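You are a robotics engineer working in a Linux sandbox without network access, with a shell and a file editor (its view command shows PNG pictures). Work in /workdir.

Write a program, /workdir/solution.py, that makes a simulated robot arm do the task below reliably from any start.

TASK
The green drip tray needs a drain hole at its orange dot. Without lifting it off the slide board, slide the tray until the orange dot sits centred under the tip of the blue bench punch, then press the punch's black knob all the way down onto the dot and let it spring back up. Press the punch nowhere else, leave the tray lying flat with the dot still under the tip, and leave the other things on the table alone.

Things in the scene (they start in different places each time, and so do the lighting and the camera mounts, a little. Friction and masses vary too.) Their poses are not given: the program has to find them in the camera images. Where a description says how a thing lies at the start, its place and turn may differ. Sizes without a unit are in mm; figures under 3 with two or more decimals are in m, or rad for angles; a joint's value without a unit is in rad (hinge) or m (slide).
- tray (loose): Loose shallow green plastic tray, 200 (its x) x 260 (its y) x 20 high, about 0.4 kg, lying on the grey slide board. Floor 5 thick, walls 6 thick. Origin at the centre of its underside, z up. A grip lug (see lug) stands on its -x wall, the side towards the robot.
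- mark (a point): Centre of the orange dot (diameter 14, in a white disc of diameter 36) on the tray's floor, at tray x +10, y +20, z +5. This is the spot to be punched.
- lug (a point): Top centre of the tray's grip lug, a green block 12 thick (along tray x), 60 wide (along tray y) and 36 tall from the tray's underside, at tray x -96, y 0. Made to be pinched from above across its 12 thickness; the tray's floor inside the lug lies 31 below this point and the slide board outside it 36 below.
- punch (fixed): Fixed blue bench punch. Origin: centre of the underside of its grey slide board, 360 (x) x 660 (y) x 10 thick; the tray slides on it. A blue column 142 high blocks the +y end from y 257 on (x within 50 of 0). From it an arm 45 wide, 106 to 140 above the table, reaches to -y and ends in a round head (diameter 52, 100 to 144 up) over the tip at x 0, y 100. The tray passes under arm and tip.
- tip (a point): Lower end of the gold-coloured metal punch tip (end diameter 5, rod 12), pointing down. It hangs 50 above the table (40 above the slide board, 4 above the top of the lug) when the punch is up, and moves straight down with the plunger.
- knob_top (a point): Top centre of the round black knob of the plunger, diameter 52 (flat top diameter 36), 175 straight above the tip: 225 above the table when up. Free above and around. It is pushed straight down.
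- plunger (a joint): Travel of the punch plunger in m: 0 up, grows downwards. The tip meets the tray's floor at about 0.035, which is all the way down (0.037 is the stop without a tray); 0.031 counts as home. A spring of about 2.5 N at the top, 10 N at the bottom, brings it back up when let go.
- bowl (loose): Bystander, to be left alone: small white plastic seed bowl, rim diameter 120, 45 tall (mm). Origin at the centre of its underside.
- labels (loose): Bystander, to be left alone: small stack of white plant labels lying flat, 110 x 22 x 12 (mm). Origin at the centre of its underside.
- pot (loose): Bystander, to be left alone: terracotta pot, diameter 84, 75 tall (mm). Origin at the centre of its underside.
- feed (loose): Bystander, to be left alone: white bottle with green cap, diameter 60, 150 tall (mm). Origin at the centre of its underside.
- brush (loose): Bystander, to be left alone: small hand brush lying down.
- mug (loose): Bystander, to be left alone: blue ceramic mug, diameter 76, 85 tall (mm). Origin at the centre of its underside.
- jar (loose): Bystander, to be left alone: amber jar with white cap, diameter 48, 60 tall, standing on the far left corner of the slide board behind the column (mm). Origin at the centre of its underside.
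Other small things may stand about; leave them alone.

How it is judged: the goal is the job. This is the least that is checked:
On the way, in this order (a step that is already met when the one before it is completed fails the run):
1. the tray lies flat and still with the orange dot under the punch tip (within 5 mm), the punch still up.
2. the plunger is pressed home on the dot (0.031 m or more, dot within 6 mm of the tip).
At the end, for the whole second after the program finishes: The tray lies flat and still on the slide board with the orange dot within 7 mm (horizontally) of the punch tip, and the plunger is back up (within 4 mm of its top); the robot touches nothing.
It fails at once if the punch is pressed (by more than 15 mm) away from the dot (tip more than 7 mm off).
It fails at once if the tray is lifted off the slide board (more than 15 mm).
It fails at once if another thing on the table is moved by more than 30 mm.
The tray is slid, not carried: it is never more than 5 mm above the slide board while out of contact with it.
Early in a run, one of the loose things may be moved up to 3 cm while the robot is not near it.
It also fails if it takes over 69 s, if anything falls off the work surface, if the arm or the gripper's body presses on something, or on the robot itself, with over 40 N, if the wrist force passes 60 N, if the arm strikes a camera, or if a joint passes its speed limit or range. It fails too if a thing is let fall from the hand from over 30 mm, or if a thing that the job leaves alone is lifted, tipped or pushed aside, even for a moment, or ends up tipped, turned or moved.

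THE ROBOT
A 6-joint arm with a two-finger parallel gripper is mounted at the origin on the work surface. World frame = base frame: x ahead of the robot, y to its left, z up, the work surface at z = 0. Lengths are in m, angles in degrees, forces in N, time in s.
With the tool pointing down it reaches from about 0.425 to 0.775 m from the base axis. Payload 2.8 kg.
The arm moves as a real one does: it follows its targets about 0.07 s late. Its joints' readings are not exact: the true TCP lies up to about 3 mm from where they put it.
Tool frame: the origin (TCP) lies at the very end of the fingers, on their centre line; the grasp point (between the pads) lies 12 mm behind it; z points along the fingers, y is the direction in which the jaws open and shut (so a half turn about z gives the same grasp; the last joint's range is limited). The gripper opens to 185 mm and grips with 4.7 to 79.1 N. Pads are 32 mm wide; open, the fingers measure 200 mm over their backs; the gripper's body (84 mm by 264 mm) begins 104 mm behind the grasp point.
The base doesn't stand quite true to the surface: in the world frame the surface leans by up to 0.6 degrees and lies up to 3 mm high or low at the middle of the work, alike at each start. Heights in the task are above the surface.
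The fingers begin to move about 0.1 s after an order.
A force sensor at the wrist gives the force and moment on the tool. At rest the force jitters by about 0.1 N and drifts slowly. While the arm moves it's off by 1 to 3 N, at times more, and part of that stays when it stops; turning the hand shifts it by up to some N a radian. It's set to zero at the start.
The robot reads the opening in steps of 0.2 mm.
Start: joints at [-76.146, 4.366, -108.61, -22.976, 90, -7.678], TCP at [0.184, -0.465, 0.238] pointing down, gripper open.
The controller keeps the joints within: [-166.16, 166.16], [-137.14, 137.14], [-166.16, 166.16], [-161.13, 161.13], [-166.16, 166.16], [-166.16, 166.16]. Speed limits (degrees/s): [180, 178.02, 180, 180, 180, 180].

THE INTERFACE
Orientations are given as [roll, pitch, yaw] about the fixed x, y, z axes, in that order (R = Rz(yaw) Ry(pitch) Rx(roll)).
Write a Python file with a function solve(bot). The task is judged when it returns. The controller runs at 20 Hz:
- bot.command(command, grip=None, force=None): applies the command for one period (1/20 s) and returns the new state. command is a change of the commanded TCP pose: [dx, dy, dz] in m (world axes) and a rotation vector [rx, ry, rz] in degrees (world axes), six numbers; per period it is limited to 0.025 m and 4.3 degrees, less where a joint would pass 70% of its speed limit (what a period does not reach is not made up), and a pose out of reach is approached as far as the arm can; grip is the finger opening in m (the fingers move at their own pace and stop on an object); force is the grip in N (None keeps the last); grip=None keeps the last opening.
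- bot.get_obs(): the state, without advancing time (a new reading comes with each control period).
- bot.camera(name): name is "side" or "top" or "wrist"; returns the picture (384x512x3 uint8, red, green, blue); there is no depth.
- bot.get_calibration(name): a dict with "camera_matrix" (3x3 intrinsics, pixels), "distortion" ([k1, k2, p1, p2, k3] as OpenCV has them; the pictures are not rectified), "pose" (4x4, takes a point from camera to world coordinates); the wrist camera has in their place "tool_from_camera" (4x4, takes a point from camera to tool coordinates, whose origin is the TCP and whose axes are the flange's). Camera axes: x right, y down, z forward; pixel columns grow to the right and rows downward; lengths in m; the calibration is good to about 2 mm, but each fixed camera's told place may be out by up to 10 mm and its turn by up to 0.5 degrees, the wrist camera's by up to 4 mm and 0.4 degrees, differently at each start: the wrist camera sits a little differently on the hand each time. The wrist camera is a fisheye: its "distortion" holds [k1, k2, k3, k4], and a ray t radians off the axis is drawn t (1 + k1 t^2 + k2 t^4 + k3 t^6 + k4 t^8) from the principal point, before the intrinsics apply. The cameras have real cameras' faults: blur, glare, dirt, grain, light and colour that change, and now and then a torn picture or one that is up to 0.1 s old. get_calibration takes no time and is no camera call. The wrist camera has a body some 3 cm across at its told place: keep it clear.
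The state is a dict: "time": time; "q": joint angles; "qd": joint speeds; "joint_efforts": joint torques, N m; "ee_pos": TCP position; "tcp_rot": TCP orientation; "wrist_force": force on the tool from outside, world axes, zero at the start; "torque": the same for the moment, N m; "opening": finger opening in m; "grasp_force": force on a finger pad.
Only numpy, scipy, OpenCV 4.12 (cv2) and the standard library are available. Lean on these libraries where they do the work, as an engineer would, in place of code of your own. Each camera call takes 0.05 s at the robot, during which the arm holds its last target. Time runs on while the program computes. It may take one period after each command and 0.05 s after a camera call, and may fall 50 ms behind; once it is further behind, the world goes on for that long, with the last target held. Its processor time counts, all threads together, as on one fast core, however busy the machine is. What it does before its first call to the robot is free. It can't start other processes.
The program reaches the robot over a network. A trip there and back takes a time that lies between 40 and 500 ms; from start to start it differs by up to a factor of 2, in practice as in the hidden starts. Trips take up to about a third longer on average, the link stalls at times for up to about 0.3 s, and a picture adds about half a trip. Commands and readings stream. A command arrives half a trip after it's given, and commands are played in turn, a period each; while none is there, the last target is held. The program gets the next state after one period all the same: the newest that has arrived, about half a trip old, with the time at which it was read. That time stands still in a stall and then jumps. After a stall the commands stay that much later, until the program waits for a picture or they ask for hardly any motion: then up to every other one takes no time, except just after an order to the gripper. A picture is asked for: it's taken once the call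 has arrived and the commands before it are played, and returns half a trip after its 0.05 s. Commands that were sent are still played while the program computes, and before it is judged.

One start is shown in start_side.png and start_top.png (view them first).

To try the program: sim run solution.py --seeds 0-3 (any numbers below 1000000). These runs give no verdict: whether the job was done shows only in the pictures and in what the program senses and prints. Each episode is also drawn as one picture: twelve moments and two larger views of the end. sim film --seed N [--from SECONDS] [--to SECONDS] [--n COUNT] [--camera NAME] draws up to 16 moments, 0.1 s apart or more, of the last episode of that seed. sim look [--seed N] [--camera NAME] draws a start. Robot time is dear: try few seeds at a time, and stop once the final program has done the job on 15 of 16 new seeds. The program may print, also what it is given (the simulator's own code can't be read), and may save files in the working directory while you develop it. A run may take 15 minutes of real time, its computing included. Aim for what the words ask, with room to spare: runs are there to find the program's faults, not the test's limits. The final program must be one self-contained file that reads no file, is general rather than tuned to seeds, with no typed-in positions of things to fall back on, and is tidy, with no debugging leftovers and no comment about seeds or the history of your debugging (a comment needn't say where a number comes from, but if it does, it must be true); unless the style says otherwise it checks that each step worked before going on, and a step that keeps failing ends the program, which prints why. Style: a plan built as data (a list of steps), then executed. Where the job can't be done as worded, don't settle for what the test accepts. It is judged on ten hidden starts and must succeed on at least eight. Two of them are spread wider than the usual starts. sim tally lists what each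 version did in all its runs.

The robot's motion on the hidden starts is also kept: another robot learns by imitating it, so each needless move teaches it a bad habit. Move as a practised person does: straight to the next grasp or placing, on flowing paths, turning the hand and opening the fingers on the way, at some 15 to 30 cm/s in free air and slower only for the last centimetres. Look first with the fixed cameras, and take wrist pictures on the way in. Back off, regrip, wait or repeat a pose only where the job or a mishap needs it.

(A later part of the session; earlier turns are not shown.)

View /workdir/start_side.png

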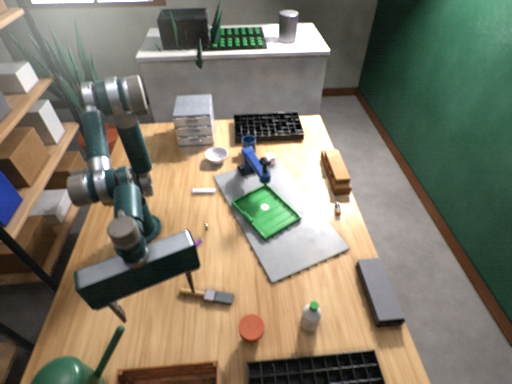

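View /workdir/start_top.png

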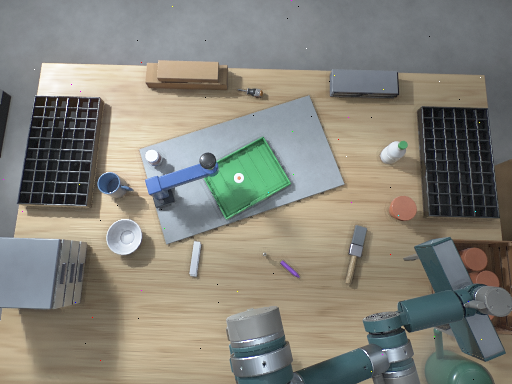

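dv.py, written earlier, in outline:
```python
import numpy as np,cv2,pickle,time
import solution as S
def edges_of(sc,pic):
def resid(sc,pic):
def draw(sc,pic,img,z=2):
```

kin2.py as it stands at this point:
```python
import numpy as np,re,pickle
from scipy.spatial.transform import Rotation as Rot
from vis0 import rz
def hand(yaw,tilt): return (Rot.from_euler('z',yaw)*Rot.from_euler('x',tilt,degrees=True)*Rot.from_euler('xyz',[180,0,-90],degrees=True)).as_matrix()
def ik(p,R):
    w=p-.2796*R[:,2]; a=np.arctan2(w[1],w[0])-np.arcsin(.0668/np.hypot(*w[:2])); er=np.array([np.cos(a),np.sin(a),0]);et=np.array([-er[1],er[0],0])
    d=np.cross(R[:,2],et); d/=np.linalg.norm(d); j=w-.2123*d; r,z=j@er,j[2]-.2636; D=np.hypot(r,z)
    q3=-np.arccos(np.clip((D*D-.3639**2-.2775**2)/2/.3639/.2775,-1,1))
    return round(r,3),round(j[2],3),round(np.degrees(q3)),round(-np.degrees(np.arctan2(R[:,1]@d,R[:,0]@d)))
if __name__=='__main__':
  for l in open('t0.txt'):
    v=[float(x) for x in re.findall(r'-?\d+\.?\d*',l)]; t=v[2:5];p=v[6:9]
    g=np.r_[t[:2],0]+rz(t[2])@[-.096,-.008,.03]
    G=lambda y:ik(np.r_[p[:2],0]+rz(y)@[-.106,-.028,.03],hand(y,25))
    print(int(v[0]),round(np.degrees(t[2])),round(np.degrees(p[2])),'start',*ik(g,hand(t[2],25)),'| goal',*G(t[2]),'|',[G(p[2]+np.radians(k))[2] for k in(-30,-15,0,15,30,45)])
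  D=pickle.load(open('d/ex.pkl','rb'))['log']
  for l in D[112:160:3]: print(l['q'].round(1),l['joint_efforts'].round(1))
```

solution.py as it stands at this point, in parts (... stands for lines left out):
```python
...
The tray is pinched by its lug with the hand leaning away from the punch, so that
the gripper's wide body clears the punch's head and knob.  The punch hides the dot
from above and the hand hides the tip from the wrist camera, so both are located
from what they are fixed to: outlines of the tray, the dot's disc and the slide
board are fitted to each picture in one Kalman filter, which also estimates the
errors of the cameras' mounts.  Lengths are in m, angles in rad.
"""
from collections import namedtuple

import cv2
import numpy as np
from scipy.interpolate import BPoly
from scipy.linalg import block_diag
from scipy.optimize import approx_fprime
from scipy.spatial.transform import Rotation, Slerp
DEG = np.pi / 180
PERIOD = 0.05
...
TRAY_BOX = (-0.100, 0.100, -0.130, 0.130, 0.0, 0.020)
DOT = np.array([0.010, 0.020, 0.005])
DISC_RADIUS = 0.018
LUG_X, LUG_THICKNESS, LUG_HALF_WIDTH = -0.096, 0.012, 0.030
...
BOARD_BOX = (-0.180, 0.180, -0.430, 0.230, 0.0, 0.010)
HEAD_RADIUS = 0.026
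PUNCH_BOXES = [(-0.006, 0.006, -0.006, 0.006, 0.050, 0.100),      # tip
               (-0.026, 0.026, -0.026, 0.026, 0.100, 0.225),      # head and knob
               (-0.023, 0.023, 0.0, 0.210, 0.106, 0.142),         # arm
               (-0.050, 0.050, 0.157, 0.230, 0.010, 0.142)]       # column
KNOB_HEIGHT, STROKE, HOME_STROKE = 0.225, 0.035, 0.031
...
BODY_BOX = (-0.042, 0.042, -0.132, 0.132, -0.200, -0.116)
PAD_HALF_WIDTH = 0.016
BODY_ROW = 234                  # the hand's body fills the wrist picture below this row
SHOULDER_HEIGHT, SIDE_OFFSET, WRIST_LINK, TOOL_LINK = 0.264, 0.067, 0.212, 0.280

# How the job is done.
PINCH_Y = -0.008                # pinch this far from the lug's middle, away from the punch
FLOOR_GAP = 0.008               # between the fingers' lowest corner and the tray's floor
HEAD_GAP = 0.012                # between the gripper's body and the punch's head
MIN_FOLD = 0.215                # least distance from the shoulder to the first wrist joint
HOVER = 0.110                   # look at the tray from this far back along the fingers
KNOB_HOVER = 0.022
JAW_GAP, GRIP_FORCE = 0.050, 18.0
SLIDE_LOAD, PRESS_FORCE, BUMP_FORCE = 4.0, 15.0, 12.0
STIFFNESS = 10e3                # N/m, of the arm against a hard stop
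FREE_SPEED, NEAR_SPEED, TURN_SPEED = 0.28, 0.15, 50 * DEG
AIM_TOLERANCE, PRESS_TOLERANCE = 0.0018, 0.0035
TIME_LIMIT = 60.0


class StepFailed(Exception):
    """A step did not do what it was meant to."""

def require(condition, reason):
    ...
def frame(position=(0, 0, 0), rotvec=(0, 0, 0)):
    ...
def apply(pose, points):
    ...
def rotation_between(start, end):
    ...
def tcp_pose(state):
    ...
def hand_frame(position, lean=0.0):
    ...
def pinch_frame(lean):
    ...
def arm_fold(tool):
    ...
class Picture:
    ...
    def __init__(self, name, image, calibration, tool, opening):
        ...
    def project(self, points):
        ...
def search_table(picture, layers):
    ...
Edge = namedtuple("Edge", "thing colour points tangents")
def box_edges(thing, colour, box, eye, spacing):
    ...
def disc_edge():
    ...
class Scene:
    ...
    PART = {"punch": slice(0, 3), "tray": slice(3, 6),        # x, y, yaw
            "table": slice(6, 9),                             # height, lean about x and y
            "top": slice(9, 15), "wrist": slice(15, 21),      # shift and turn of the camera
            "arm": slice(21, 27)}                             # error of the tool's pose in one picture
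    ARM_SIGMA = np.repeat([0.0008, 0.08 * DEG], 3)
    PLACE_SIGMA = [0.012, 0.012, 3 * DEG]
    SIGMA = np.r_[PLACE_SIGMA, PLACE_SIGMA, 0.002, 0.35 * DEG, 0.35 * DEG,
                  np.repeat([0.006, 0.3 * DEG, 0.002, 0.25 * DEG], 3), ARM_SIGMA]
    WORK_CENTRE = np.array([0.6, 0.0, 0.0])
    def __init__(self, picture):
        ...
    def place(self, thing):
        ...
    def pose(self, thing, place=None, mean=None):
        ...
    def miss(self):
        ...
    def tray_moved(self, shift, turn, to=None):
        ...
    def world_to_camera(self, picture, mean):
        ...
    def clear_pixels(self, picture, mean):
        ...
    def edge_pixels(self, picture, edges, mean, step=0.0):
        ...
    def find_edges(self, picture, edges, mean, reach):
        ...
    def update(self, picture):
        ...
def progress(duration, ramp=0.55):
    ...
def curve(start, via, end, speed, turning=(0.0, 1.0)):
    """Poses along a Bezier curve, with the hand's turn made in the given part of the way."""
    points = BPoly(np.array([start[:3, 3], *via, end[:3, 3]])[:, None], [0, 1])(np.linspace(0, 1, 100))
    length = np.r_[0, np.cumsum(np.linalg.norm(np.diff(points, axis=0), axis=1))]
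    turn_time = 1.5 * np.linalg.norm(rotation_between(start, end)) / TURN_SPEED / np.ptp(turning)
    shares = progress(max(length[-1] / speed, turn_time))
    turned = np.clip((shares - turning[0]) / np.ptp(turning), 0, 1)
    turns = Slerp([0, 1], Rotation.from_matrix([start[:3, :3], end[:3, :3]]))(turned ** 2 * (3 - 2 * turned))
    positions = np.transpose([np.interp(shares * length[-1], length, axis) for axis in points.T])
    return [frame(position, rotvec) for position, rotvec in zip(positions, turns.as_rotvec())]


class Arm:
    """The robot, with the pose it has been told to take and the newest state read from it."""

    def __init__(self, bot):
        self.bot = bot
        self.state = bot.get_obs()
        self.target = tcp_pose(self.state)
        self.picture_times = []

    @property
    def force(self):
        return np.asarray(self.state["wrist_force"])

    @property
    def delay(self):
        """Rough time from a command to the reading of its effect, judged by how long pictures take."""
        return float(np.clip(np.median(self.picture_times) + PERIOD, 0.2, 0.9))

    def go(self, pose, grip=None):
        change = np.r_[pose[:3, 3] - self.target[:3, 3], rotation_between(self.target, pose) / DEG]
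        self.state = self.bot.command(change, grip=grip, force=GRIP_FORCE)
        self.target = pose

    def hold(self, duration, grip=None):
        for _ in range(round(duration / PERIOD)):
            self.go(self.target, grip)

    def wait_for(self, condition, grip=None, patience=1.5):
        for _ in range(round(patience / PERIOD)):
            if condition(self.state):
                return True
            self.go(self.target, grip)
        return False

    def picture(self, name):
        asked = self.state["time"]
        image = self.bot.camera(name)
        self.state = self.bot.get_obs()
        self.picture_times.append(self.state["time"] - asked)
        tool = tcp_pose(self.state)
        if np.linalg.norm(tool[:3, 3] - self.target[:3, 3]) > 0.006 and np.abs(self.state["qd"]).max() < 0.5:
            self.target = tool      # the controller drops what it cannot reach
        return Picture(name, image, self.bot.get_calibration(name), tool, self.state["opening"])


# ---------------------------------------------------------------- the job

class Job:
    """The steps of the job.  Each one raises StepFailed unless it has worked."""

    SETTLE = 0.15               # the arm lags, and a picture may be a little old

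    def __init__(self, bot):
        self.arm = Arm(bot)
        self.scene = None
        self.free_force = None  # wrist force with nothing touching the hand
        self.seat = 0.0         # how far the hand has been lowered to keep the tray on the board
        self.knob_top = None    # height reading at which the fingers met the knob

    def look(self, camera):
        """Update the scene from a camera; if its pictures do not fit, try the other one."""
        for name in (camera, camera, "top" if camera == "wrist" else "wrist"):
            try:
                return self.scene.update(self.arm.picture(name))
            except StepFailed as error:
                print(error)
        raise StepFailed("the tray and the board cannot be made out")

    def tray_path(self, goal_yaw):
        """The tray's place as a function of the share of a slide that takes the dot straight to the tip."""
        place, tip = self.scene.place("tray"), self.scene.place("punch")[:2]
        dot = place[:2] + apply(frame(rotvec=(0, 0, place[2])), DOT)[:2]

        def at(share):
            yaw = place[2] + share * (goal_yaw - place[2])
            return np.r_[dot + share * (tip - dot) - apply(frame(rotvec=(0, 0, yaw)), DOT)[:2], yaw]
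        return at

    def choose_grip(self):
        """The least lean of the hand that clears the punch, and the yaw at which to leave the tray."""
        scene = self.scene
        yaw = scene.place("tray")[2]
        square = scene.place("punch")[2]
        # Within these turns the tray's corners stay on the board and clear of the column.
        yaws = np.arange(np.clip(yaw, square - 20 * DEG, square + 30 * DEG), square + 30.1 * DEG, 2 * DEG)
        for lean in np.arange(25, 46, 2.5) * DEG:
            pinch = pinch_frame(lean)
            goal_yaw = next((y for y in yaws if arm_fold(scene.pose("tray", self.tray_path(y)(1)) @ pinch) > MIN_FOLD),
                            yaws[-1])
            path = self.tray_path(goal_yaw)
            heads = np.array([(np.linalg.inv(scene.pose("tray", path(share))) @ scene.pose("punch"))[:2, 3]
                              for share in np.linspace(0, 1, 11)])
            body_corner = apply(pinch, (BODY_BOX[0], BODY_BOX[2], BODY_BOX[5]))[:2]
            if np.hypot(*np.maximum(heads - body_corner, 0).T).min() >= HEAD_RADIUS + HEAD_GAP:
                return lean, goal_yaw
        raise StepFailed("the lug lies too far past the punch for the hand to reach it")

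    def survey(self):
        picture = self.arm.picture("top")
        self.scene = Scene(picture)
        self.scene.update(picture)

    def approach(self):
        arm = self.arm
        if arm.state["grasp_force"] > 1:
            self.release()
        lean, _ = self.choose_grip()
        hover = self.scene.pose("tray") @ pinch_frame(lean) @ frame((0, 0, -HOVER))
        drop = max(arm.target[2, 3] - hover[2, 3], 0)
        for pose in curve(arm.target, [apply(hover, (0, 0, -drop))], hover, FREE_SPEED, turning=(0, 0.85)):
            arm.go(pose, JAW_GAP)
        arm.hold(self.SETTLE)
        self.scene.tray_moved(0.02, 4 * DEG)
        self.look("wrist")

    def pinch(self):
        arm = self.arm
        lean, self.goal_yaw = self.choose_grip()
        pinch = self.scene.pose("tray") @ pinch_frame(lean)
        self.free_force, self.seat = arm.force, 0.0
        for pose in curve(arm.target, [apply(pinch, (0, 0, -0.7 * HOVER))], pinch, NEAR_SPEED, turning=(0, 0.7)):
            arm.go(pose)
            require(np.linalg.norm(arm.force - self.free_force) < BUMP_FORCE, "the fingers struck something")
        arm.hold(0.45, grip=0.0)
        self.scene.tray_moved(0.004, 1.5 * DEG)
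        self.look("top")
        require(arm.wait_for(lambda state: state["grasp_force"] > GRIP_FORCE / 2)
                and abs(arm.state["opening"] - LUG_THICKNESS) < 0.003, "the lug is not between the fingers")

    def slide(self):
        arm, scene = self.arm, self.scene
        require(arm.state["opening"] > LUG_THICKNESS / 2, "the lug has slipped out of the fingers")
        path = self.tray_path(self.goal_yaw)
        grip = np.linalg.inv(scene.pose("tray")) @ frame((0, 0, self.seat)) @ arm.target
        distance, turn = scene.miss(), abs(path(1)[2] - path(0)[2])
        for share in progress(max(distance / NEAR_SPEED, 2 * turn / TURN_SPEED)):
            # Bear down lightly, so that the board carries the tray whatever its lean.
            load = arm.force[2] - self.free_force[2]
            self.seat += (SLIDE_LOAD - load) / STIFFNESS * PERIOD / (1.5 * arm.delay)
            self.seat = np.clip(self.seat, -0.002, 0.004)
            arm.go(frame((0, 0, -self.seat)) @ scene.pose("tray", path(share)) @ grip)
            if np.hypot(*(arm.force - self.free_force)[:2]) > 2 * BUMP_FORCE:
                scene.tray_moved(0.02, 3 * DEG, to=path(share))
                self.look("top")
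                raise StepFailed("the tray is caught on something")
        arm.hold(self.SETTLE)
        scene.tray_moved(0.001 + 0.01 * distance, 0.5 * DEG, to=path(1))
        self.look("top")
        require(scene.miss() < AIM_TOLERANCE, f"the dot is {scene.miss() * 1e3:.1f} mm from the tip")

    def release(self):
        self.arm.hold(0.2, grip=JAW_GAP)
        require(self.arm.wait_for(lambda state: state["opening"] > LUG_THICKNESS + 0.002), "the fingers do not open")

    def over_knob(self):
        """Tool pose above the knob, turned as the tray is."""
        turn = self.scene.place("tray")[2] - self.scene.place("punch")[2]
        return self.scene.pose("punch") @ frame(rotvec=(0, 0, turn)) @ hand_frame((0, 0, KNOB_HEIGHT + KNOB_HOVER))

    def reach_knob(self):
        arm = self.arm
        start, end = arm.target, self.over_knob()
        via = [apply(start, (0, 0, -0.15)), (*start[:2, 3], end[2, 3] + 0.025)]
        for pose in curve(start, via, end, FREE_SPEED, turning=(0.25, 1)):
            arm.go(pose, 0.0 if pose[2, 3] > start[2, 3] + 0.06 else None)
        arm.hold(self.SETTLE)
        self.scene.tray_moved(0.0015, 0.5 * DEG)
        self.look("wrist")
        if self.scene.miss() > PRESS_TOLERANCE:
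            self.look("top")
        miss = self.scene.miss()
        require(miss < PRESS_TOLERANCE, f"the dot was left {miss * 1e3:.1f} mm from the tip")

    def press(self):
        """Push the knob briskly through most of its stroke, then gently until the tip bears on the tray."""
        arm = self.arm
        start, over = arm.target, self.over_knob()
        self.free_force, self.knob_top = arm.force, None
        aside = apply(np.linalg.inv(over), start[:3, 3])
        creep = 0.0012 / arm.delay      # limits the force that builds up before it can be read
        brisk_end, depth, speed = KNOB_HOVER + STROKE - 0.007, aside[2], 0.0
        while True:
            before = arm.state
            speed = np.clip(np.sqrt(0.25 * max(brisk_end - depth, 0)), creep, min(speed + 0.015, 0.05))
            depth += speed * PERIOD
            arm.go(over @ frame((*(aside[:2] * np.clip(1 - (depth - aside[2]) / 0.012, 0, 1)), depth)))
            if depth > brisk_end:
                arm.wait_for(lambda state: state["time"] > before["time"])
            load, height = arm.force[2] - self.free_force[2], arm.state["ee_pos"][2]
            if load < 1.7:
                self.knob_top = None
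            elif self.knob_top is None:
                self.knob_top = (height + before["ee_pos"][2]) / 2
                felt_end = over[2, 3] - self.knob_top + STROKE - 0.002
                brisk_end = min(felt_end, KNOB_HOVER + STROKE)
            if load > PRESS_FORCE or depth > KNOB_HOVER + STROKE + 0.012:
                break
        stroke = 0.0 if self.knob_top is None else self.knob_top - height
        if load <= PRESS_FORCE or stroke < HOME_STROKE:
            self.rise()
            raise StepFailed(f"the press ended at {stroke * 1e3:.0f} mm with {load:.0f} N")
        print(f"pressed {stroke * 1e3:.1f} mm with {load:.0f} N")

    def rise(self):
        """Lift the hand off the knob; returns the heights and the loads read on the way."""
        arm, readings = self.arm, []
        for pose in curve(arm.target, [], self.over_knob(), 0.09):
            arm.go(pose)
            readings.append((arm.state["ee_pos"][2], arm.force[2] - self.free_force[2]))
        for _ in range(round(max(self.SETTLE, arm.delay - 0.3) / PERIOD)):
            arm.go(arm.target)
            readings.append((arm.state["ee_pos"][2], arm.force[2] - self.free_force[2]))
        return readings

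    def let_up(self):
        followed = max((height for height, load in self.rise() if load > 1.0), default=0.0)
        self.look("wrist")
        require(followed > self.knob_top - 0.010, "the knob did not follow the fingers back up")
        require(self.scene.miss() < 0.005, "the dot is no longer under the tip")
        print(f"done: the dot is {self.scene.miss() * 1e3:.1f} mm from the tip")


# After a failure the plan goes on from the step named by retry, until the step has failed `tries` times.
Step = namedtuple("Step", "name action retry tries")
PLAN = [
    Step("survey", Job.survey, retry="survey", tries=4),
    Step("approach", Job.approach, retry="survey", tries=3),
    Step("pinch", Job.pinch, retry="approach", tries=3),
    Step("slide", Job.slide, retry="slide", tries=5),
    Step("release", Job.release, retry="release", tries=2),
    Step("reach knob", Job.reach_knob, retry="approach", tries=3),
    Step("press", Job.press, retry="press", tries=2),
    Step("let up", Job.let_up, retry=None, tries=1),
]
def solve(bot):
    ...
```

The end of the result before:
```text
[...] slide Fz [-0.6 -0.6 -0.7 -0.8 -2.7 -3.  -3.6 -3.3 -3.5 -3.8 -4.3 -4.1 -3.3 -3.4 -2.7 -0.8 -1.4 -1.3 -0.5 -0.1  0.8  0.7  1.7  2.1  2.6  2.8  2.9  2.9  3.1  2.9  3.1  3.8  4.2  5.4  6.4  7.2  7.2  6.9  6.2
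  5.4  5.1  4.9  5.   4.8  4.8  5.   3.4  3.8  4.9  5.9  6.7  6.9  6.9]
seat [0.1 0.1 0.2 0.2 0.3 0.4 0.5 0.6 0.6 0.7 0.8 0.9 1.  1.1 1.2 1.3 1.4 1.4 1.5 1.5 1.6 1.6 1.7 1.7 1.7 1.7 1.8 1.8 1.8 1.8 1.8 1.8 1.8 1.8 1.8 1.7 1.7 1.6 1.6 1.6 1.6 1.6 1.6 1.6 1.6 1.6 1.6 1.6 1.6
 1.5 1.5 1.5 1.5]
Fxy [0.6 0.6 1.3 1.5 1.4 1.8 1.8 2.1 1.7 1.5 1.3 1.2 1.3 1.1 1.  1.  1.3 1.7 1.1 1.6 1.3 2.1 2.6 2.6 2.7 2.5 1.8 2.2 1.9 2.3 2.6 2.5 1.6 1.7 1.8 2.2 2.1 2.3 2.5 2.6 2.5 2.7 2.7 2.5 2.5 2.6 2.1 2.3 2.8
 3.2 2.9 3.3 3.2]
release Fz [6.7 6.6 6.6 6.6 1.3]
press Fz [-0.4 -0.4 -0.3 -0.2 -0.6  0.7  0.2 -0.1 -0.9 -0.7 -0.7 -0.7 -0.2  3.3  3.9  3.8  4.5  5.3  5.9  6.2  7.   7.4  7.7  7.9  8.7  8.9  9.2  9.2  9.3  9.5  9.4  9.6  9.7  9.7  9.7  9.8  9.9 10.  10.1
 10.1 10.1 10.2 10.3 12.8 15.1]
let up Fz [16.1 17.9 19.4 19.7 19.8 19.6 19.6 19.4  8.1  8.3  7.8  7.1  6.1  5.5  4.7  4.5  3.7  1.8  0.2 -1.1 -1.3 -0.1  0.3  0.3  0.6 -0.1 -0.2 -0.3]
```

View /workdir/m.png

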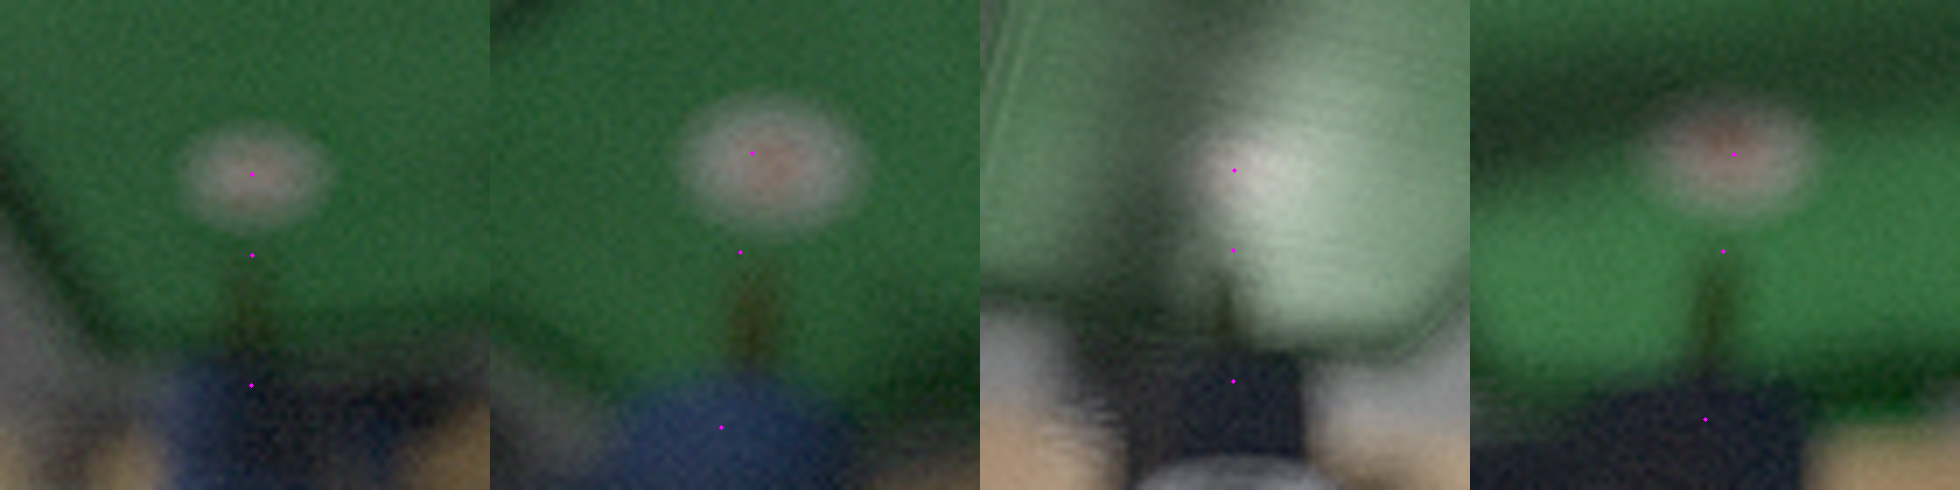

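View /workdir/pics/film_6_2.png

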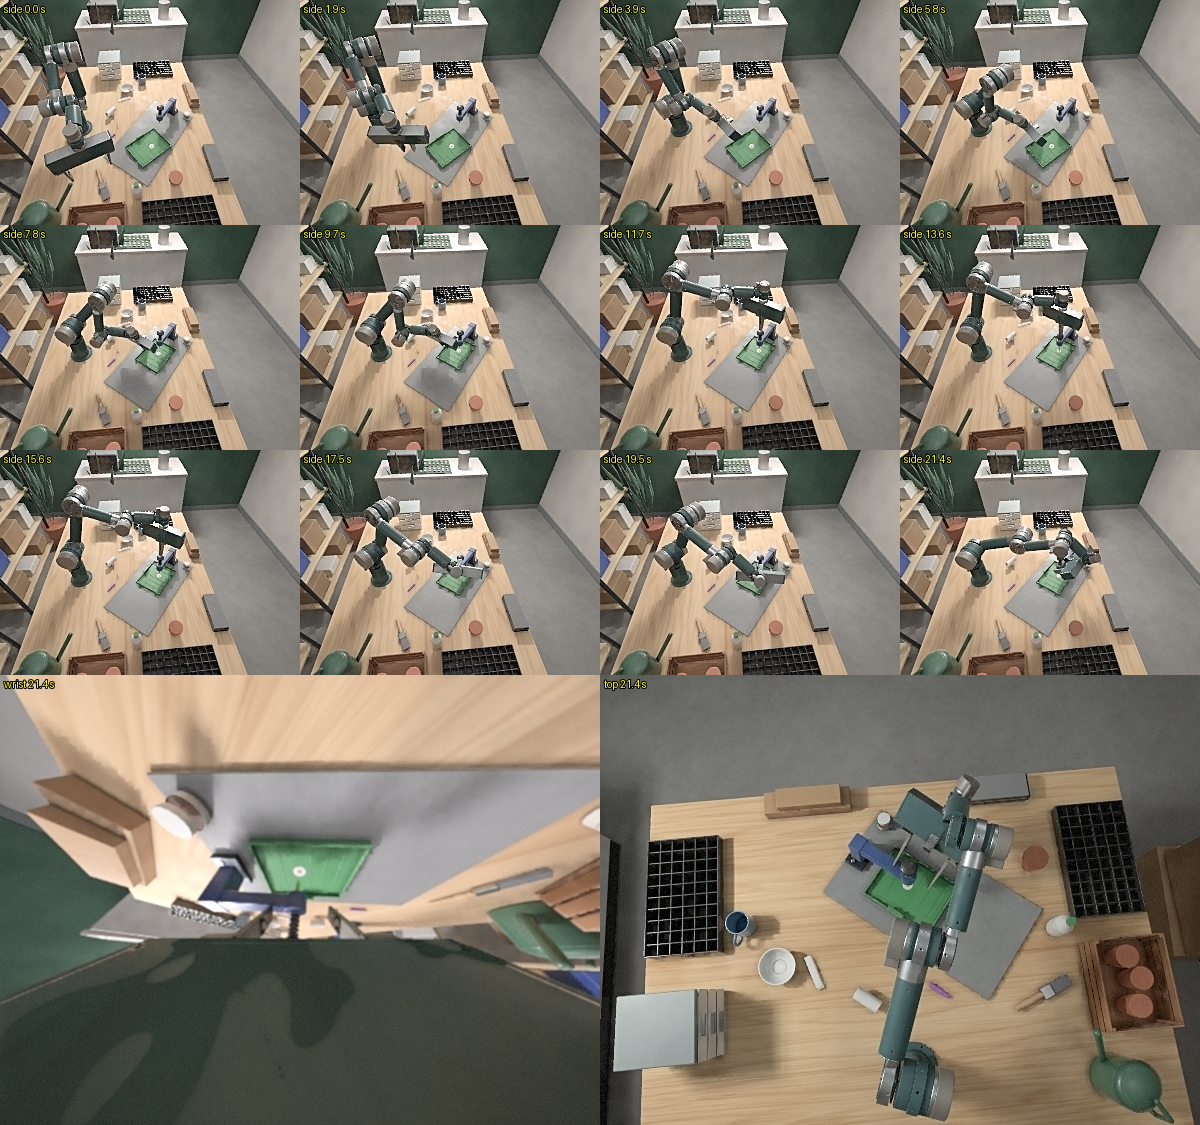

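```bash
cd /workdir; python3 - <<'E'
s=open('solution.py').read()
def rep(a,b):
    global s
    assert s.count(a)==1,a
    s=s.replace(a,b)
rep("SLIDE_LOAD, PRESS_FORCE, BUMP_FORCE = 4.0, 15.0, 12.0\n","SLIDE_LOAD, TOUCH_FORCE, PRESS_FORCE, BUMP_FORCE = 5.0, 1.7, 16.0, 12.0\nSEAT = 0.001                    # the hand starts a slide by bearing down this far\n")
rep("50 * DEG\n","60 * DEG\n")
rep("0.0018, 0.0035","0.002, 0.0035")
rep("> 0.006 and np.abs(self.state[\"qd\"]).max() < 0.5","> 0.003 and np.abs(self.state[\"qd\"]).max() < 0.5")
a=s.index('    def slide(self');b=s.index('    def release')
s=s[:a]+'''    def slide(self):
        """Take the dot to the tip, bearing down lightly so that the board carries the tray."""
        arm, scene = self.arm, self.scene
        path = self.tray_path(self.goal_yaw)
        grip = np.linalg.inv(scene.pose("tray")) @ frame((0, 0, self.seat)) @ arm.target
        distance, turn = scene.miss(), abs(path(1)[2] - path(0)[2])
        self.seat = self.seat or SEAT
        for share in progress(max(distance / NEAR_SPEED, 2 * turn / TURN_SPEED)):
            force = arm.force - self.free_force
            self.seat += (SLIDE_LOAD - force[2]) / STIFFNESS * PERIOD / (1.5 * arm.delay)
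            self.seat = np.clip(self.seat, -0.002, 0.005)
            arm.go(frame((0, 0, -self.seat)) @ scene.pose("tray", path(share)) @ grip)
            if np.hypot(*force[:2]) > 2 * BUMP_FORCE:
                scene.tray_moved(0.02, 3 * DEG, to=path(share))
                raise StepFailed("the tray is caught on something")
        arm.hold(self.SETTLE)
        scene.tray_moved(0.001 + 0.01 * distance, 0.5 * DEG, to=path(1))
        require(arm.state["opening"] > LUG_THICKNESS / 2, "the lug has slipped out of the fingers")

    def check_aim(self):
        self.look("top")
        miss = self.scene.miss()
        require(miss < AIM_TOLERANCE, f"the dot is {miss * 1e3:.1f} mm from the tip")

'''+s[b:]
a=s.index('    def press(self');b=s.index('    def rise')
s=s[:a]+'''    def press(self):
        """Push the knob briskly through most of its stroke, then gently until the tip bears on the tray."""
        arm = self.arm
        over = self.over_knob()
        *aside, first_depth = apply(np.linalg.inv(over), arm.target[:3, 3])
        self.free_force = arm.force
        self.knob_top = seen_top = over[2, 3] - KNOB_HOVER
        # Slow enough at the end that little force builds up before it can be read.
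        gentle, brisk = 0.0012 / arm.delay, min(0.06, 0.025 / arm.delay)
        depth, speed, load = first_depth, 0.0, 0.0
        while load < PRESS_FORCE and depth < KNOB_HOVER + STROKE + 0.010:
            before, touching = arm.state, load > TOUCH_FORCE
            brisk_end = over[2, 3] - self.knob_top + STROKE - (0.0015 if touching else 0.005)
            speed = max(min(np.sqrt(0.25 * max(brisk_end - depth, 0)), speed + 0.015, brisk), gentle)
            depth += speed * PERIOD
            off_centre = np.multiply(aside, max(1 - (depth - first_depth) / 0.012, 0))
            arm.go(over @ frame((*off_centre, depth)))
            if depth > brisk_end:
                arm.wait_for(lambda state: state["time"] > before["time"])
            load, height = arm.force[2] - self.free_force[2], arm.state["ee_pos"][2]
            if load > TOUCH_FORCE and not touching:
                self.knob_top = np.clip((height + before["ee_pos"][2]) / 2, seen_top, seen_top + 0.004)
        stroke = self.knob_top - arm.state["ee_pos"][2]
        if load < PRESS_FORCE or stroke < HOME_STROKE:
            self.rise()
            raise StepFailed(f"the press ended at {stroke * 1e3:.0f} mm with {load:.0f} N")
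        print(f"pressed {stroke * 1e3:.1f} mm with {load:.0f} N")

'''+s[b:]
rep('''    Step("slide", Job.slide, retry="slide", tries=5),
''','''    Step("slide", Job.slide, retry="approach", tries=2),
    Step("check aim", Job.check_aim, retry="slide", tries=6),
''')
rep("        self.knob_top = None    # height reading at which the fingers met the knob\n","        self.goal_yaw = None    # of the tray under the punch\n        self.knob_top = None    # height at which the fingers meet the knob\n")
rep("import namedtuple\n","import namedtuple\n")
open('solution.py','w').write(s)
E
sed -i '/if TRUTH/,/a.hold(.3)/d' tail.py
cat > t2.py <<'E'
from dv import *
import sys,glob,copy
rng=np.random.default_rng(0)
def load(p):
    sc=S.Scene.__new__(S.Scene); sc.mean,sc.covariance=[a.copy() for a in p['prior']]
    return sc,S.Picture(p['name'],p['img'],p['cal'],S.tcp_pose(p['obs']),p['obs']['opening'])
for f in sorted(glob.glob('d/r*.pkl')):
    D=pickle.load(open(f,'rb')); p=[p for p in D['pics'] if p['tag']=='approach'][0]
    sc,pic=load(p); sc.update(pic); ref=sc.place('tray'); e=[]
    for k in range(24):
        sc,pic=load(p); a=k*np.pi/12; sc.mean[3:6]=ref+[.042*np.cos(a),.042*np.sin(a),rng.uniform(-.2,.2)]
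        try: sc.update(pic); e.append(np.hypot(*S.apply(sc.pose('tray'),(-.096,0,0))[:2]-S.apply(sc.pose('tray',ref),(-.096,0,0))[:2])*1e3)
        except S.StepFailed: e.append(-1)
    print(f,np.round(e,1))
E
python3 t2.py
cat > t3.py <<'E'
from dv import *
import re
def boxpts(b,h=.006): 
    return np.array(np.meshgrid(*[np.linspace(b[i],b[i+1],int((b[i+1]-b[i])/h)+2) for i in(0,2,4)])).reshape(3,-1).T
t=np.linspace(0,6.3,40)
PP=np.vstack([np.c_[r*np.cos(t),r*np.sin(t),z+0*t] for r,z in[(.026,z) for z in(.1,.12,.144,.2,.212,.22)]+[(.018,.225),(.006,.05),(.008,.17)]]+[boxpts(b,.015) for b in S.PUNCH_BOXES[2:]])
def clear(P,poses,op):
    m=[9,9]
    for T in poses:
        q=S.apply(np.linalg.inv(T)@P,PP)
        for i,b in enumerate((S.BODY_BOX,(-.018,.018,-op/2-.012,op/2+.012,-.116,0))):
            m[i]=min(m[i],np.linalg.norm(np.maximum(np.maximum(np.array(b[::2])-q,q-np.array(b[1::2])),0),axis=1).min())
    return np.round(np.array(m)*1e3)
class B:
    def get_obs(s): return pickle.load(open('d/ex.pkl','rb'))['log'][0]
rows=[[float(x) for x in re.findall(r'-?\d+\.?\d*',l)] for l in open('t0.txt')]
rows+=[[100,0,.6,.1,0,0,.57,.1,0],[101,0,.6,.11,-.4,0,.57,.1,0],[102,0,.55,.09,.4,0,.57,.1,0]]
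for v in rows:
    j=S.Job(B()); sc=j.scene=S.Scene.__new__(S.Scene); sc.mean=np.r_[v[6:9],v[2:5],np.zeros(21)]; P=sc.pose('punch')
    try: lean,gy=j.choose_grip()
    except S.StepFailed as e: print(v[0],e); continue
    pin=sc.pose('tray')@S.pinch_frame(lean); hov=pin@S.frame((0,0,-S.HOVER))
    ap=lambda st,hov:S.curve(st,[S.apply(hov,(0,0,-max(st[2,3]-hov[2,3],0)))],hov,.28,(0,.85))
    A=ap(j.arm.target,hov); Bq=S.curve(hov,[],pin,.15); path=j.tray_path(gy); C=[sc.pose('tray',path(s))@S.pinch_frame(lean) for s in np.linspace(0,1,20)]
    sc.mean[3:6]=path(1); st,en=C[-1],j.over_knob(); E=S.curve(st,[S.apply(st,(0,0,-.15)),(*st[:2,3],en[2,3]+.025)],en,.28,(.25,1))
    F=ap(en,st@S.frame((0,0,-S.HOVER)))
    print(int(v[0]),round(lean/S.DEG),round((gy-v[4])/S.DEG),'fold',round(min(S.arm_fold(T) for T in A+Bq),3),round(min(S.arm_fold(T) for T in C+E),3),round(max(S.arm_fold(T) for T in A+Bq+E),3),clear(P,A+Bq,.05),clear(P,C,.012),clear(P,E,.02),clear(P,F,.05))
E
python3 t3.py
```

```text
d/r231959.pkl [0.3 0.2 0.4 0.4 0.4 0.3 0.4 0.4 0.4 0.2 0.1 0.1 0.2 0.2 0.5 0.5 0.7 0.6 0.6 0.5 0.5 0.4 0.4 0.4]
d/r259442.pkl [0.2 0.4 0.3 0.4 0.4 0.4 0.6 0.4 0.5 0.1 0.2 0.1 0.3 0.4 0.5 0.4 0.5 0.7 0.7 0.5 0.6 0.6 0.4 0.3]
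0 25 12 fold 0.282 0.221 0.403 [178. 163.] [16. 70.] [16. 22.] [68. 17.]
1 25 0 fold 0.375 0.316 0.509 [157. 144.] [16. 70.] [16. 22.] [68. 17.]
2 25 18 fold 0.198 0.199 0.462 [167. 153.] [16. 70.] [16. 22.] [68. 17.]
3 25 0 fold 0.291 0.243 0.476 [200. 184.] [16. 70.] [16. 22.] [68. 17.]
4 25 0 fold 0.363 0.273 0.446 [111. 102.] [16. 68.] [16. 22.] [68. 17.]
5 25 0 fold 0.258 0.242 0.435 [78. 94.] [16. 70.] [16. 22.] [68. 17.]
6 25 29 fold 0.229 0.216 0.387 [169. 155.] [16. 70.] [16. 22.] [68. 17.]
7 25 0 fold 0.303 0.262 0.478 [28. 32.] [16. 43.] [16. 22.] [68. 17.]
8 25 0 fold 0.37 0.375 0.498 [126. 141.] [16. 70.] [16. 22.] [68. 17.]
9 25 0 fold 0.355 0.282 0.448 [100.  99.] [16. 70.] [16. 22.] [68. 17.]
10 25 0 fold 0.261 0.247 0.513 [243. 225.] [16. 70.] [16. 22.] [68. 17.]
11 25 0 fold 0.34 0.297 0.47 [93. 95.] [16. 70.] [16. 22.] [68. 17.]
12 25 0 fold 0.315 0.282 0.504 [155. 145.] [16. 70.] [16. 22.] [68. 17.]
13 25 1 fold 0.228 0.218 0.462 [126. 119.] [16. 70.] [16. 22.] [68. 17.]
14 25 0 fold 0.377 0.259 0.497 [219. 201.] [16. 70.] [16. 22.] [68. 17.]
15 25 0 fold 0.38 0.298 0.481 [213. 200.] [16. 70.] [16. 22.] [68. 17.]
16 25 0 fold 0.347 0.263 0.447 [152. 152.] [16. 70.] [16. 22.] [68. 17.]
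17 25 0 fold 0.363 0.272 0.468 [154. 141.] [16. 70.] [16. 22.] [68. 17.]
18 25 0 fold 0.358 0.356 0.484 [43. 80.] [16. 70.] [16. 22.] [68. 17.]
19 25 0 fold 0.302 0.258 0.492 [257. 239.] [16. 70.] [16. 22.] [68. 17.]
20 25 0 fold 0.314 0.278 0.47 [104. 106.] [16. 70.] [16. 22.] [68. 17.]
21 25 0 fold 0.245 0.235 0.478 [173. 164.] [16. 70.] [16. 22.] [68. 17.]
22 25 0 fold 0.379 0.309 0.491 [155. 144.] [16. 70.] [16. 22.] [68. 17.]
23 25 8 fold 0.24 0.211 0.455 [225. 207.] [16. 70.] [16. 22.] [68. 17.]
24 25 4 fold 0.315 0.22 0.418 [163. 150.] [16. 70.] [16. 22.] [68. 17.]
25 25 0 fold 0.381 0.403 0.605 [204. 205.] [16. 70.] [16. 22.] [68. 17.]
26 25 4 fold 0.309 0.216 0.425 [248. 234.] [16. 70.] [16. 22.] [68. 17.]
27 25 0 fold 0.323 0.277 0.504 [73. 67.] [16. 63.] [16. 22.] [68. 17.]
28 25 0 fold 0.363 0.264 0.461 [172. 168.] [16. 70.] [16. 22.] [68. 17.]
29 25 0 fold 0.322 0.22 0.419 [140. 129.] [16. 70.] [16. 22.] [68. 17.]
30 25 0 fold 0.29 0.266 0.501 [164. 151.] [16. 70.] [16. 22.] [68. 17.]
31 25 0 fold 0.339 0.237 0.442 [149. 142.] [16. 70.] [16. 22.] [68. 17.]
32 25 0 fold 0.292 0.236 0.461 [143. 132.] [16. 70.] [16. 22.] [68. 17.]
33 25 0 fold 0.327 0.248 0.453 [149. 137.] [16. 70.] [16. 22.] [68. 17.]
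34 25 2 fold 0.215 0.214 0.452 [100. 105.] [16. 70.] [16. 22.] [68. 17.]
35 25 0 fold 0.381 0.406 0.622 [232. 245.] [16. 70.] [16. 22.] [68. 17.]
36 25 0 fold 0.377 0.401 0.54 [200. 230.] [16. 70.] [16. 22.] [68. 17.]
37 25 0 fold 0.379 0.338 0.616 [249. 231.] [16. 70.] [16. 22.] [68. 17.]
38 25 0 fold 0.354 0.323 0.515 [233. 236.] [16. 70.] [16. 22.] [68. 17.]
39 25 0 fold 0.38 0.378 0.51 [133. 152.] [16. 70.] [16. 22.] [68. 17.]
40 25 18 fold 0.211 0.215 0.447 [18. 25.] [16. 38.] [16. 22.] [68. 17.]
41 25 0 fold 0.375 0.386 0.539 [162. 155.] [16. 70.] [16. 22.] [68. 17.]
42 25 0 fold 0.378 0.334 0.572 [230. 218.] [16. 70.] [16. 22.] [68. 17.]
43 25 0 fold 0.26 0.231 0.445 [147. 146.] [16. 70.] [16. 22.] [68. 17.]
44 25 0 fold 0.381 0.321 0.522 [213. 196.] [16. 70.] [16. 22.] [68. 17.]
45 25 1 fold 0.284 0.23 0.48 [207. 190.] [16. 69.] [16. 22.] [68. 17.]
46 25 0 fold 0.381 0.365 0.56 [269. 255.] [16. 70.] [16. 22.] [68. 17.]
47 25 0 fold 0.334 0.265 0.449 [165. 176.] [16. 70.] [16. 22.] [68. 17.]
48 25 12 fold 0.262 0.217 0.422 [203. 186.] [16. 70.] [16. 22.] [68. 17.]
49 25 0 fold 0.372 0.312 0.5 [173. 160.] [16. 70.] [16. 22.] [68. 17.]
50 25 7 fold 0.336 0.287 0.523 [201. 185.] [16. 69.] [16. 22.] [68. 17.]
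51 25 0 fold 0.38 0.33 0.52 [267. 274.] [16. 70.] [16. 22.] [68. 17.]
52 25 19 fold 0.2 0.217 0.501 [180. 166.] [16. 70.] [16. 22.] [68. 17.]
53 25 0 fold 0.279 0.219 0.415 [138. 134.] [16. 70.] [16. 22.] [68. 17.]
54 25 0 fold 0.29 0.244 0.436 [115. 115.] [16. 70.] [16. 22.] [68. 17.]
55 25 0 fold 0.306 0.257 0.432 [115. 118.] [16. 70.] [16. 22.] [68. 17.]
56 25 0 fold 0.377 0.336 0.508 [161. 178.] [16. 70.] [16. 22.] [68. 17.]
57 25 0 fold 0.356 0.224 0.453 [234. 216.] [16. 70.] [16. 22.] [68. 17.]
58 25 7 fold 0.324 0.301 0.541 [171. 157.] [16. 69.] [16. 22.] [68. 17.]
59 25 0 fold 0.365 0.383 0.548 [ 85. 134.] [16. 70.] [16. 22.] [68. 17.]
100 35 0 fold 0.298 0.265 0.448 [16. 16.] [16. 31.] [35. 22.] [100.  17.]
101 45 11 fold 0.204 0.214 0.448 [14. 16.] [14. 33.] [54. 22.] [130.  15.]
102 35 0 fold 0.351 0.351 0.466 [17. 61.] [17. 73.] [35. 22.] [100.  17.]
```

```bash
cd /workdir; python3 - <<'E'
s=open('solution.py').read()
def rep(a,b):
    global s
    assert s.count(a)==1,a
    s=s.replace(a,b)
rep("HOVER = 0.110                   # look at the tray from this far back along the fingers","HOVER = np.array([0, -0.025, 0.100])    # look at the tray from here, relative to the pinch")
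rep("pinch_frame(lean) @ frame((0, 0, -HOVER))","frame(HOVER) @ pinch_frame(lean)")
rep('''        drop = max(arm.target[2, 3] - hover[2, 3], 0)
        for pose in curve(arm.target, [apply(hover, (0, 0, -drop))], hover,''','''        above = (*hover[:2, 3], max(arm.target[2, 3], hover[2, 3]))
        for pose in curve(arm.target, [above], hover,''')
rep('''        pinch = self.scene.pose("tray") @ pinch_frame(lean)
''','''        tray, pinch = self.scene.pose("tray"), pinch_frame(lean)
        above = apply(tray, pinch[:3, 3] + 0.7 * HOVER)
''')
rep("[apply(pinch, (0, 0, -0.7 * HOVER))], pinch,","[above], tray @ pinch,")
open('solution.py','w').write(s)
s=open('t3.py').read()
rep("hov=pin@S.frame((0,0,-S.HOVER))","hov=sc.pose('tray')@S.frame(S.HOVER)@S.pinch_frame(lean)")
rep("S.apply(hov,(0,0,-max(st[2,3]-hov[2,3],0)))","(*hov[:2,3],max(st[2,3],hov[2,3]))")
rep("st@S.frame((0,0,-S.HOVER))","sc.pose('tray')@S.frame(S.HOVER)@S.pinch_frame(lean)")
open('t3.py','w').write(s)
E
python3 t3.py | grep -E '^(2|7|18|25|35|37|40|52|10.) '; cat solution.py tail.py > dev.py; sim run dev.py --seeds 7,40,11,35,52,6
```

```text
2 25 18 fold 0.2 0.199 0.462 [167. 150.] [16. 70.] [16. 22.] [50. 14.]
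7 25 0 fold 0.303 0.262 0.478 [28. 23.] [16. 43.] [16. 22.] [50. 14.]
18 25 0 fold 0.358 0.356 0.484 [43. 74.] [16. 70.] [16. 22.] [50. 14.]
25 25 0 fold 0.381 0.403 0.579 [204. 205.] [16. 70.] [16. 22.] [50. 14.]
35 25 0 fold 0.381 0.406 0.594 [232. 245.] [16. 70.] [16. 22.] [50. 14.]
37 25 0 fold 0.377 0.338 0.592 [249. 231.] [16. 70.] [16. 22.] [50. 14.]
40 25 18 fold 0.216 0.215 0.447 [18. 16.] [16. 38.] [16. 22.] [50. 14.]
52 25 19 fold 0.208 0.217 0.501 [180. 164.] [16. 70.] [16. 22.] [50. 14.]
100 35 0 fold 0.298 0.265 0.448 [16.  5.] [16. 31.] [35. 22.] [67. 15.]
101 45 11 fold 0.213 0.214 0.448 [14.  7.] [14. 33.] [54. 22.] [83. 16.]
102 35 0 fold 0.351 0.351 0.448 [17. 56.] [17. 73.] [35. 22.] [67. 15.]
seed 7: ran (14.64 s, 0.22 s of it while the program computed)
  peaks (forces smoothed over 0.04 s; joint_speed as a share of its limit): {'wrist_N': 29.7, 'joint_speed': 0.41}
  printed:
      survey 0.1 rel [ 41.3 -14.1] table -0.0003 [-0.1  0. ] yaw -4.4 delay 0.2 knob None
      approach 3.6 rel [ 42.3 -15. ] table -0.0005 [-0.2 -0.1] yaw -4.9 delay 0.23 knob None
      pinch 5.5 rel [ 41.5 -13.4] table -0.0005 [-0.2 -0. ] yaw -4.3 delay 0.25 knob None
      slide 6.6 rel [ 0. -0.] table -0.0005 [-0.2 -0. ] yaw -4.9 delay 0.25 knob None
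      check aim 6.8 rel [0.6 0. ] table -0.0005 [-0.2 -0. ] yaw -5.1 delay 0.25 knob None
      release 7.0 rel [0.6 0. ] table -0.0005 [-0.2 -0. ] yaw -5.1 delay 0.25 knob None
      reach knob 9.1 rel [0.7 0. ] table -0.0004 [-0.2 -0.1] yaw -5.0 delay 0.26 knob None
    pressed 36.7 mm with 19 N
      press 11.7 rel [0.7 0. ] table -0.0004 [-0.2 -0.1] yaw -5.0 delay 0.26 knob 227.6
    done: the dot is 0.6 mm from the tip
      let up 13.3 rel [0.6 0. ] table -0.0004 [-0.2 -0.1] yaw -5.0 delay 0.26 knob 227.6
    file r227776
seed 40: ran (14.74 s, 0.23 s of it while the program computed)
  peaks (forces smoothed over 0.04 s; joint_speed as a share of its limit): {'wrist_N': 29.92, 'joint_speed': 0.51}
  printed:
      survey 0.2 rel [32.5 -9.4] table -0.0015 [-0.3  0.2] yaw -33.8 delay 0.21 knob None
      approach 3.6 rel [33.3 -2. ] table -0.0015 [-0.3  0.1] yaw -34.3 delay 0.25 knob None
      pinch 5.6 rel [ 33.5 -10.5] table -0.0014 [-0.3  0.1] yaw -33.9 delay 0.28 knob None
      slide 6.9 rel [-0. -0.] table -0.0014 [-0.3  0.1] yaw -16.3 delay 0.28 knob None
      check aim 7.1 rel [-0.2  1.8] table -0.0014 [-0.3  0.1] yaw -16.1 delay 0.28 knob None
      release 7.4 rel [-0.2  1.8] table -0.0014 [-0.3  0.1] yaw -16.1 delay 0.28 knob None
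      reach knob 9.4 rel [0.  1.6] table -0.0021 [-0.3 -0. ] yaw -16.3 delay 0.28 knob None
    pressed 36.1 mm with 17 N
      press 11.8 rel [0.  1.6] table -0.0021 [-0.3 -0. ] yaw -16.3 delay 0.28 knob 229.0
    done: the dot is 1.5 mm from the tip
      let up 13.4 rel [-0.   1.5] table -0.0023 [-0.3 -0.1] yaw -16.3 delay 0.28 knob 229.3
    file r248376
seed 11: ran (14.51 s, 0.22 s of it while the program computed)
  peaks (forces smoothed over 0.04 s; joint_speed as a share of its limit): {'wrist_N': 29.06, 'joint_speed': 0.36}
  printed:
      survey 0.2 rel [ 27.6 -68.6] table -0.0004 [-0.4  0.2] yaw 17.0 delay 0.22 knob None
      approach 3.7 rel [ 29.1 -69.5] table -0.001 [-0.4  0.1] yaw 16.1 delay 0.25 knob None
      pinch 5.6 rel [ 23.  -69.3] table -0.0009 [-0.5  0.2] yaw 16.6 delay 0.28 knob None
      slide 6.8 rel [-0. -0.] table -0.0009 [-0.5  0.2] yaw 16.1 delay 0.28 knob None
      check aim 7.1 rel [ 0.9 -0.3] table -0.0009 [-0.5  0.2] yaw 16.2 delay 0.28 knob None
      release 7.3 rel [ 0.9 -0.3] table -0.0009 [-0.5  0.2] yaw 16.2 delay 0.28 knob None
      reach knob 9.3 rel [ 0.5 -1.2] table -0.0011 [-0.5  0.2] yaw 15.6 delay 0.27 knob None
    pressed 35.4 mm with 17 N
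      press 11.6 rel [ 0.5 -1.2] table -0.0011 [-0.5  0.2] yaw 15.6 delay 0.27 knob 228.0
    done: the dot is 1.4 mm from the tip
      let up 13.2 rel [ 0.4 -1.3] table -0.0012 [-0.5  0.1] yaw 15.6 delay 0.27 knob 228.2
    file r238794
seed 35: ran (15.19 s, 0.22 s of it while the program computed)
  peaks (forces smoothed over 0.04 s; joint_speed as a share of its limit): {'wrist_N': 28.12, 'joint_speed': 0.36}
  printed:
      survey 0.2 rel [  18.4 -221.7] table 0.0003 [-0.1  0. ] yaw 27.0 delay 0.22 knob None
      approach 3.0 rel [  16.3 -220.8] table -0.0 [-0.2  0. ] yaw 26.0 delay 0.27 knob None
      pinch 5.0 rel [  16.3 -223.4] table 0.0001 [-0.1  0. ] yaw 26.4 delay 0.3 knob None
      slide 7.2 rel [-0. -0.] table 0.0001 [-0.1  0. ] yaw 26.0 delay 0.3 knob None
      check aim 7.4 rel [-0.3 -0. ] table 0.0002 [-0.2  0.1] yaw 25.6 delay 0.3 knob None
      release 7.7 rel [-0.3 -0. ] table 0.0002 [-0.2  0.1] yaw 25.6 delay 0.3 knob None
      reach knob 9.8 rel [-0.3 -0.5] table -0.0005 [-0.2  0. ] yaw 25.7 delay 0.3 knob None
    pressed 35.4 mm with 17 N
      press 12.2 rel [-0.3 -0.5] table -0.0005 [-0.2  0. ] yaw 25.7 delay 0.3 knob 226.8
    done: the dot is 0.7 mm from the tip
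      let up 13.8 rel [-0.3 -0.7] table -0.0009 [-0.2  0. ] yaw 25.8 delay 0.3 knob 227.2
    file r260908
seed 52: ran (15.22 s, 0.28 s of it while the program computed)
  peaks (forces smoothed over 0.04 s; joint_speed as a share of its limit): {'wrist_N': 29.11, 'joint_speed': 0.7}
  printed:
      survey 0.1 rel [  23.6 -233. ] table -0.0005 [-0.2  0.1] yaw -50.6 delay 0.2 knob None
      approach 3.5 rel [  25.9 -231.5] table -0.0006 [-0.3  0.2] yaw -50.9 delay 0.22 knob None
      pinch 5.5 rel [  24.4 -233.9] table -0.0004 [-0.3  0.2] yaw -50.4 delay 0.24 knob None
      slide 7.8 rel [ 0. -0.] table -0.0004 [-0.3  0.2] yaw -31.0 delay 0.24 knob None
      check aim 8.0 rel [0.5 1.7] table -0.0004 [-0.3  0.2] yaw -31.2 delay 0.24 knob None
      release 8.2 rel [0.5 1.7] table -0.0004 [-0.3  0.2] yaw -31.2 delay 0.24 knob None
      reach knob 10.2 rel [0.3 1.4] table -0.0008 [-0.3  0.2] yaw -31.5 delay 0.24 knob None
    pressed 35.3 mm with 17 N
      press 12.3 rel [0.3 1.4] table -0.0008 [-0.3  0.2] yaw -31.5 delay 0.24 knob 227.1
    done: the dot is 1.2 mm from the tip
      let up 13.8 rel [0.2 1.2] table -0.0011 [-0.3  0.2] yaw -31.5 delay 0.24 knob 227.3
    file r277307
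seed 6: ran (14.17 s, 0.21 s of it while the program computed)
  peaks (forces smoothed over 0.04 s; joint_speed as a share of its limit): {'wrist_N': 30.3, 'joint_speed': 0.45}
  printed:
      survey 0.2 rel [  21.6 -186.9] table -0.0001 [-0.3 -0.1] yaw -24.7 delay 0.23 knob None
      approach 2.9 rel [  25. -186.] table 0.0008 [-0.8  0.1] yaw -25.7 delay 0.27 knob None
      pinch 4.8 rel [  19.4 -186.1] table 0.001 [-0.8  0. ] yaw -25.2 delay 0.3 knob None
      slide 6.8 rel [0. 0.] table 0.001 [-0.8  0. ] yaw 3.0 delay 0.3 knob None
      check aim 7.0 rel [1.5 1.1] table 0.0011 [-0.8  0. ] yaw 2.5 delay 0.3 knob None
      release 7.3 rel [1.5 1.1] table 0.0011 [-0.8  0. ] yaw 2.5 delay 0.3 knob None
      reach knob 9.4 rel [1.9 1.1] table 0.0007 [-0.6  0.1] yaw 2.9 delay 0.31 knob None
    pressed 35.0 mm with 17 N
      press 11.2 rel [1.9 1.1] table 0.0007 [-0.6  0.1] yaw 2.9 delay 0.31 knob 225.0
    done: the dot is 1.9 mm from the tip
      let up 12.8 rel [1.7 0.9] table 0.0006 [-0.6  0.1] yaw 2.7 delay 0.3 knob 225.1
    file r269394
seed 6 drawn, picture: /workdir/pics/film_12_6.png
seed 7 drawn, picture: /workdir/pics/film_12_7.png
seed 11 drawn, picture: /workdir/pics/film_12_11.png
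seed 35 drawn, picture: /workdir/pics/film_12_35.png
seed 40 drawn, picture: /workdir/pics/film_12_40.png
seed 52 drawn, picture: /workdir/pics/film_12_52.png
6 run
```

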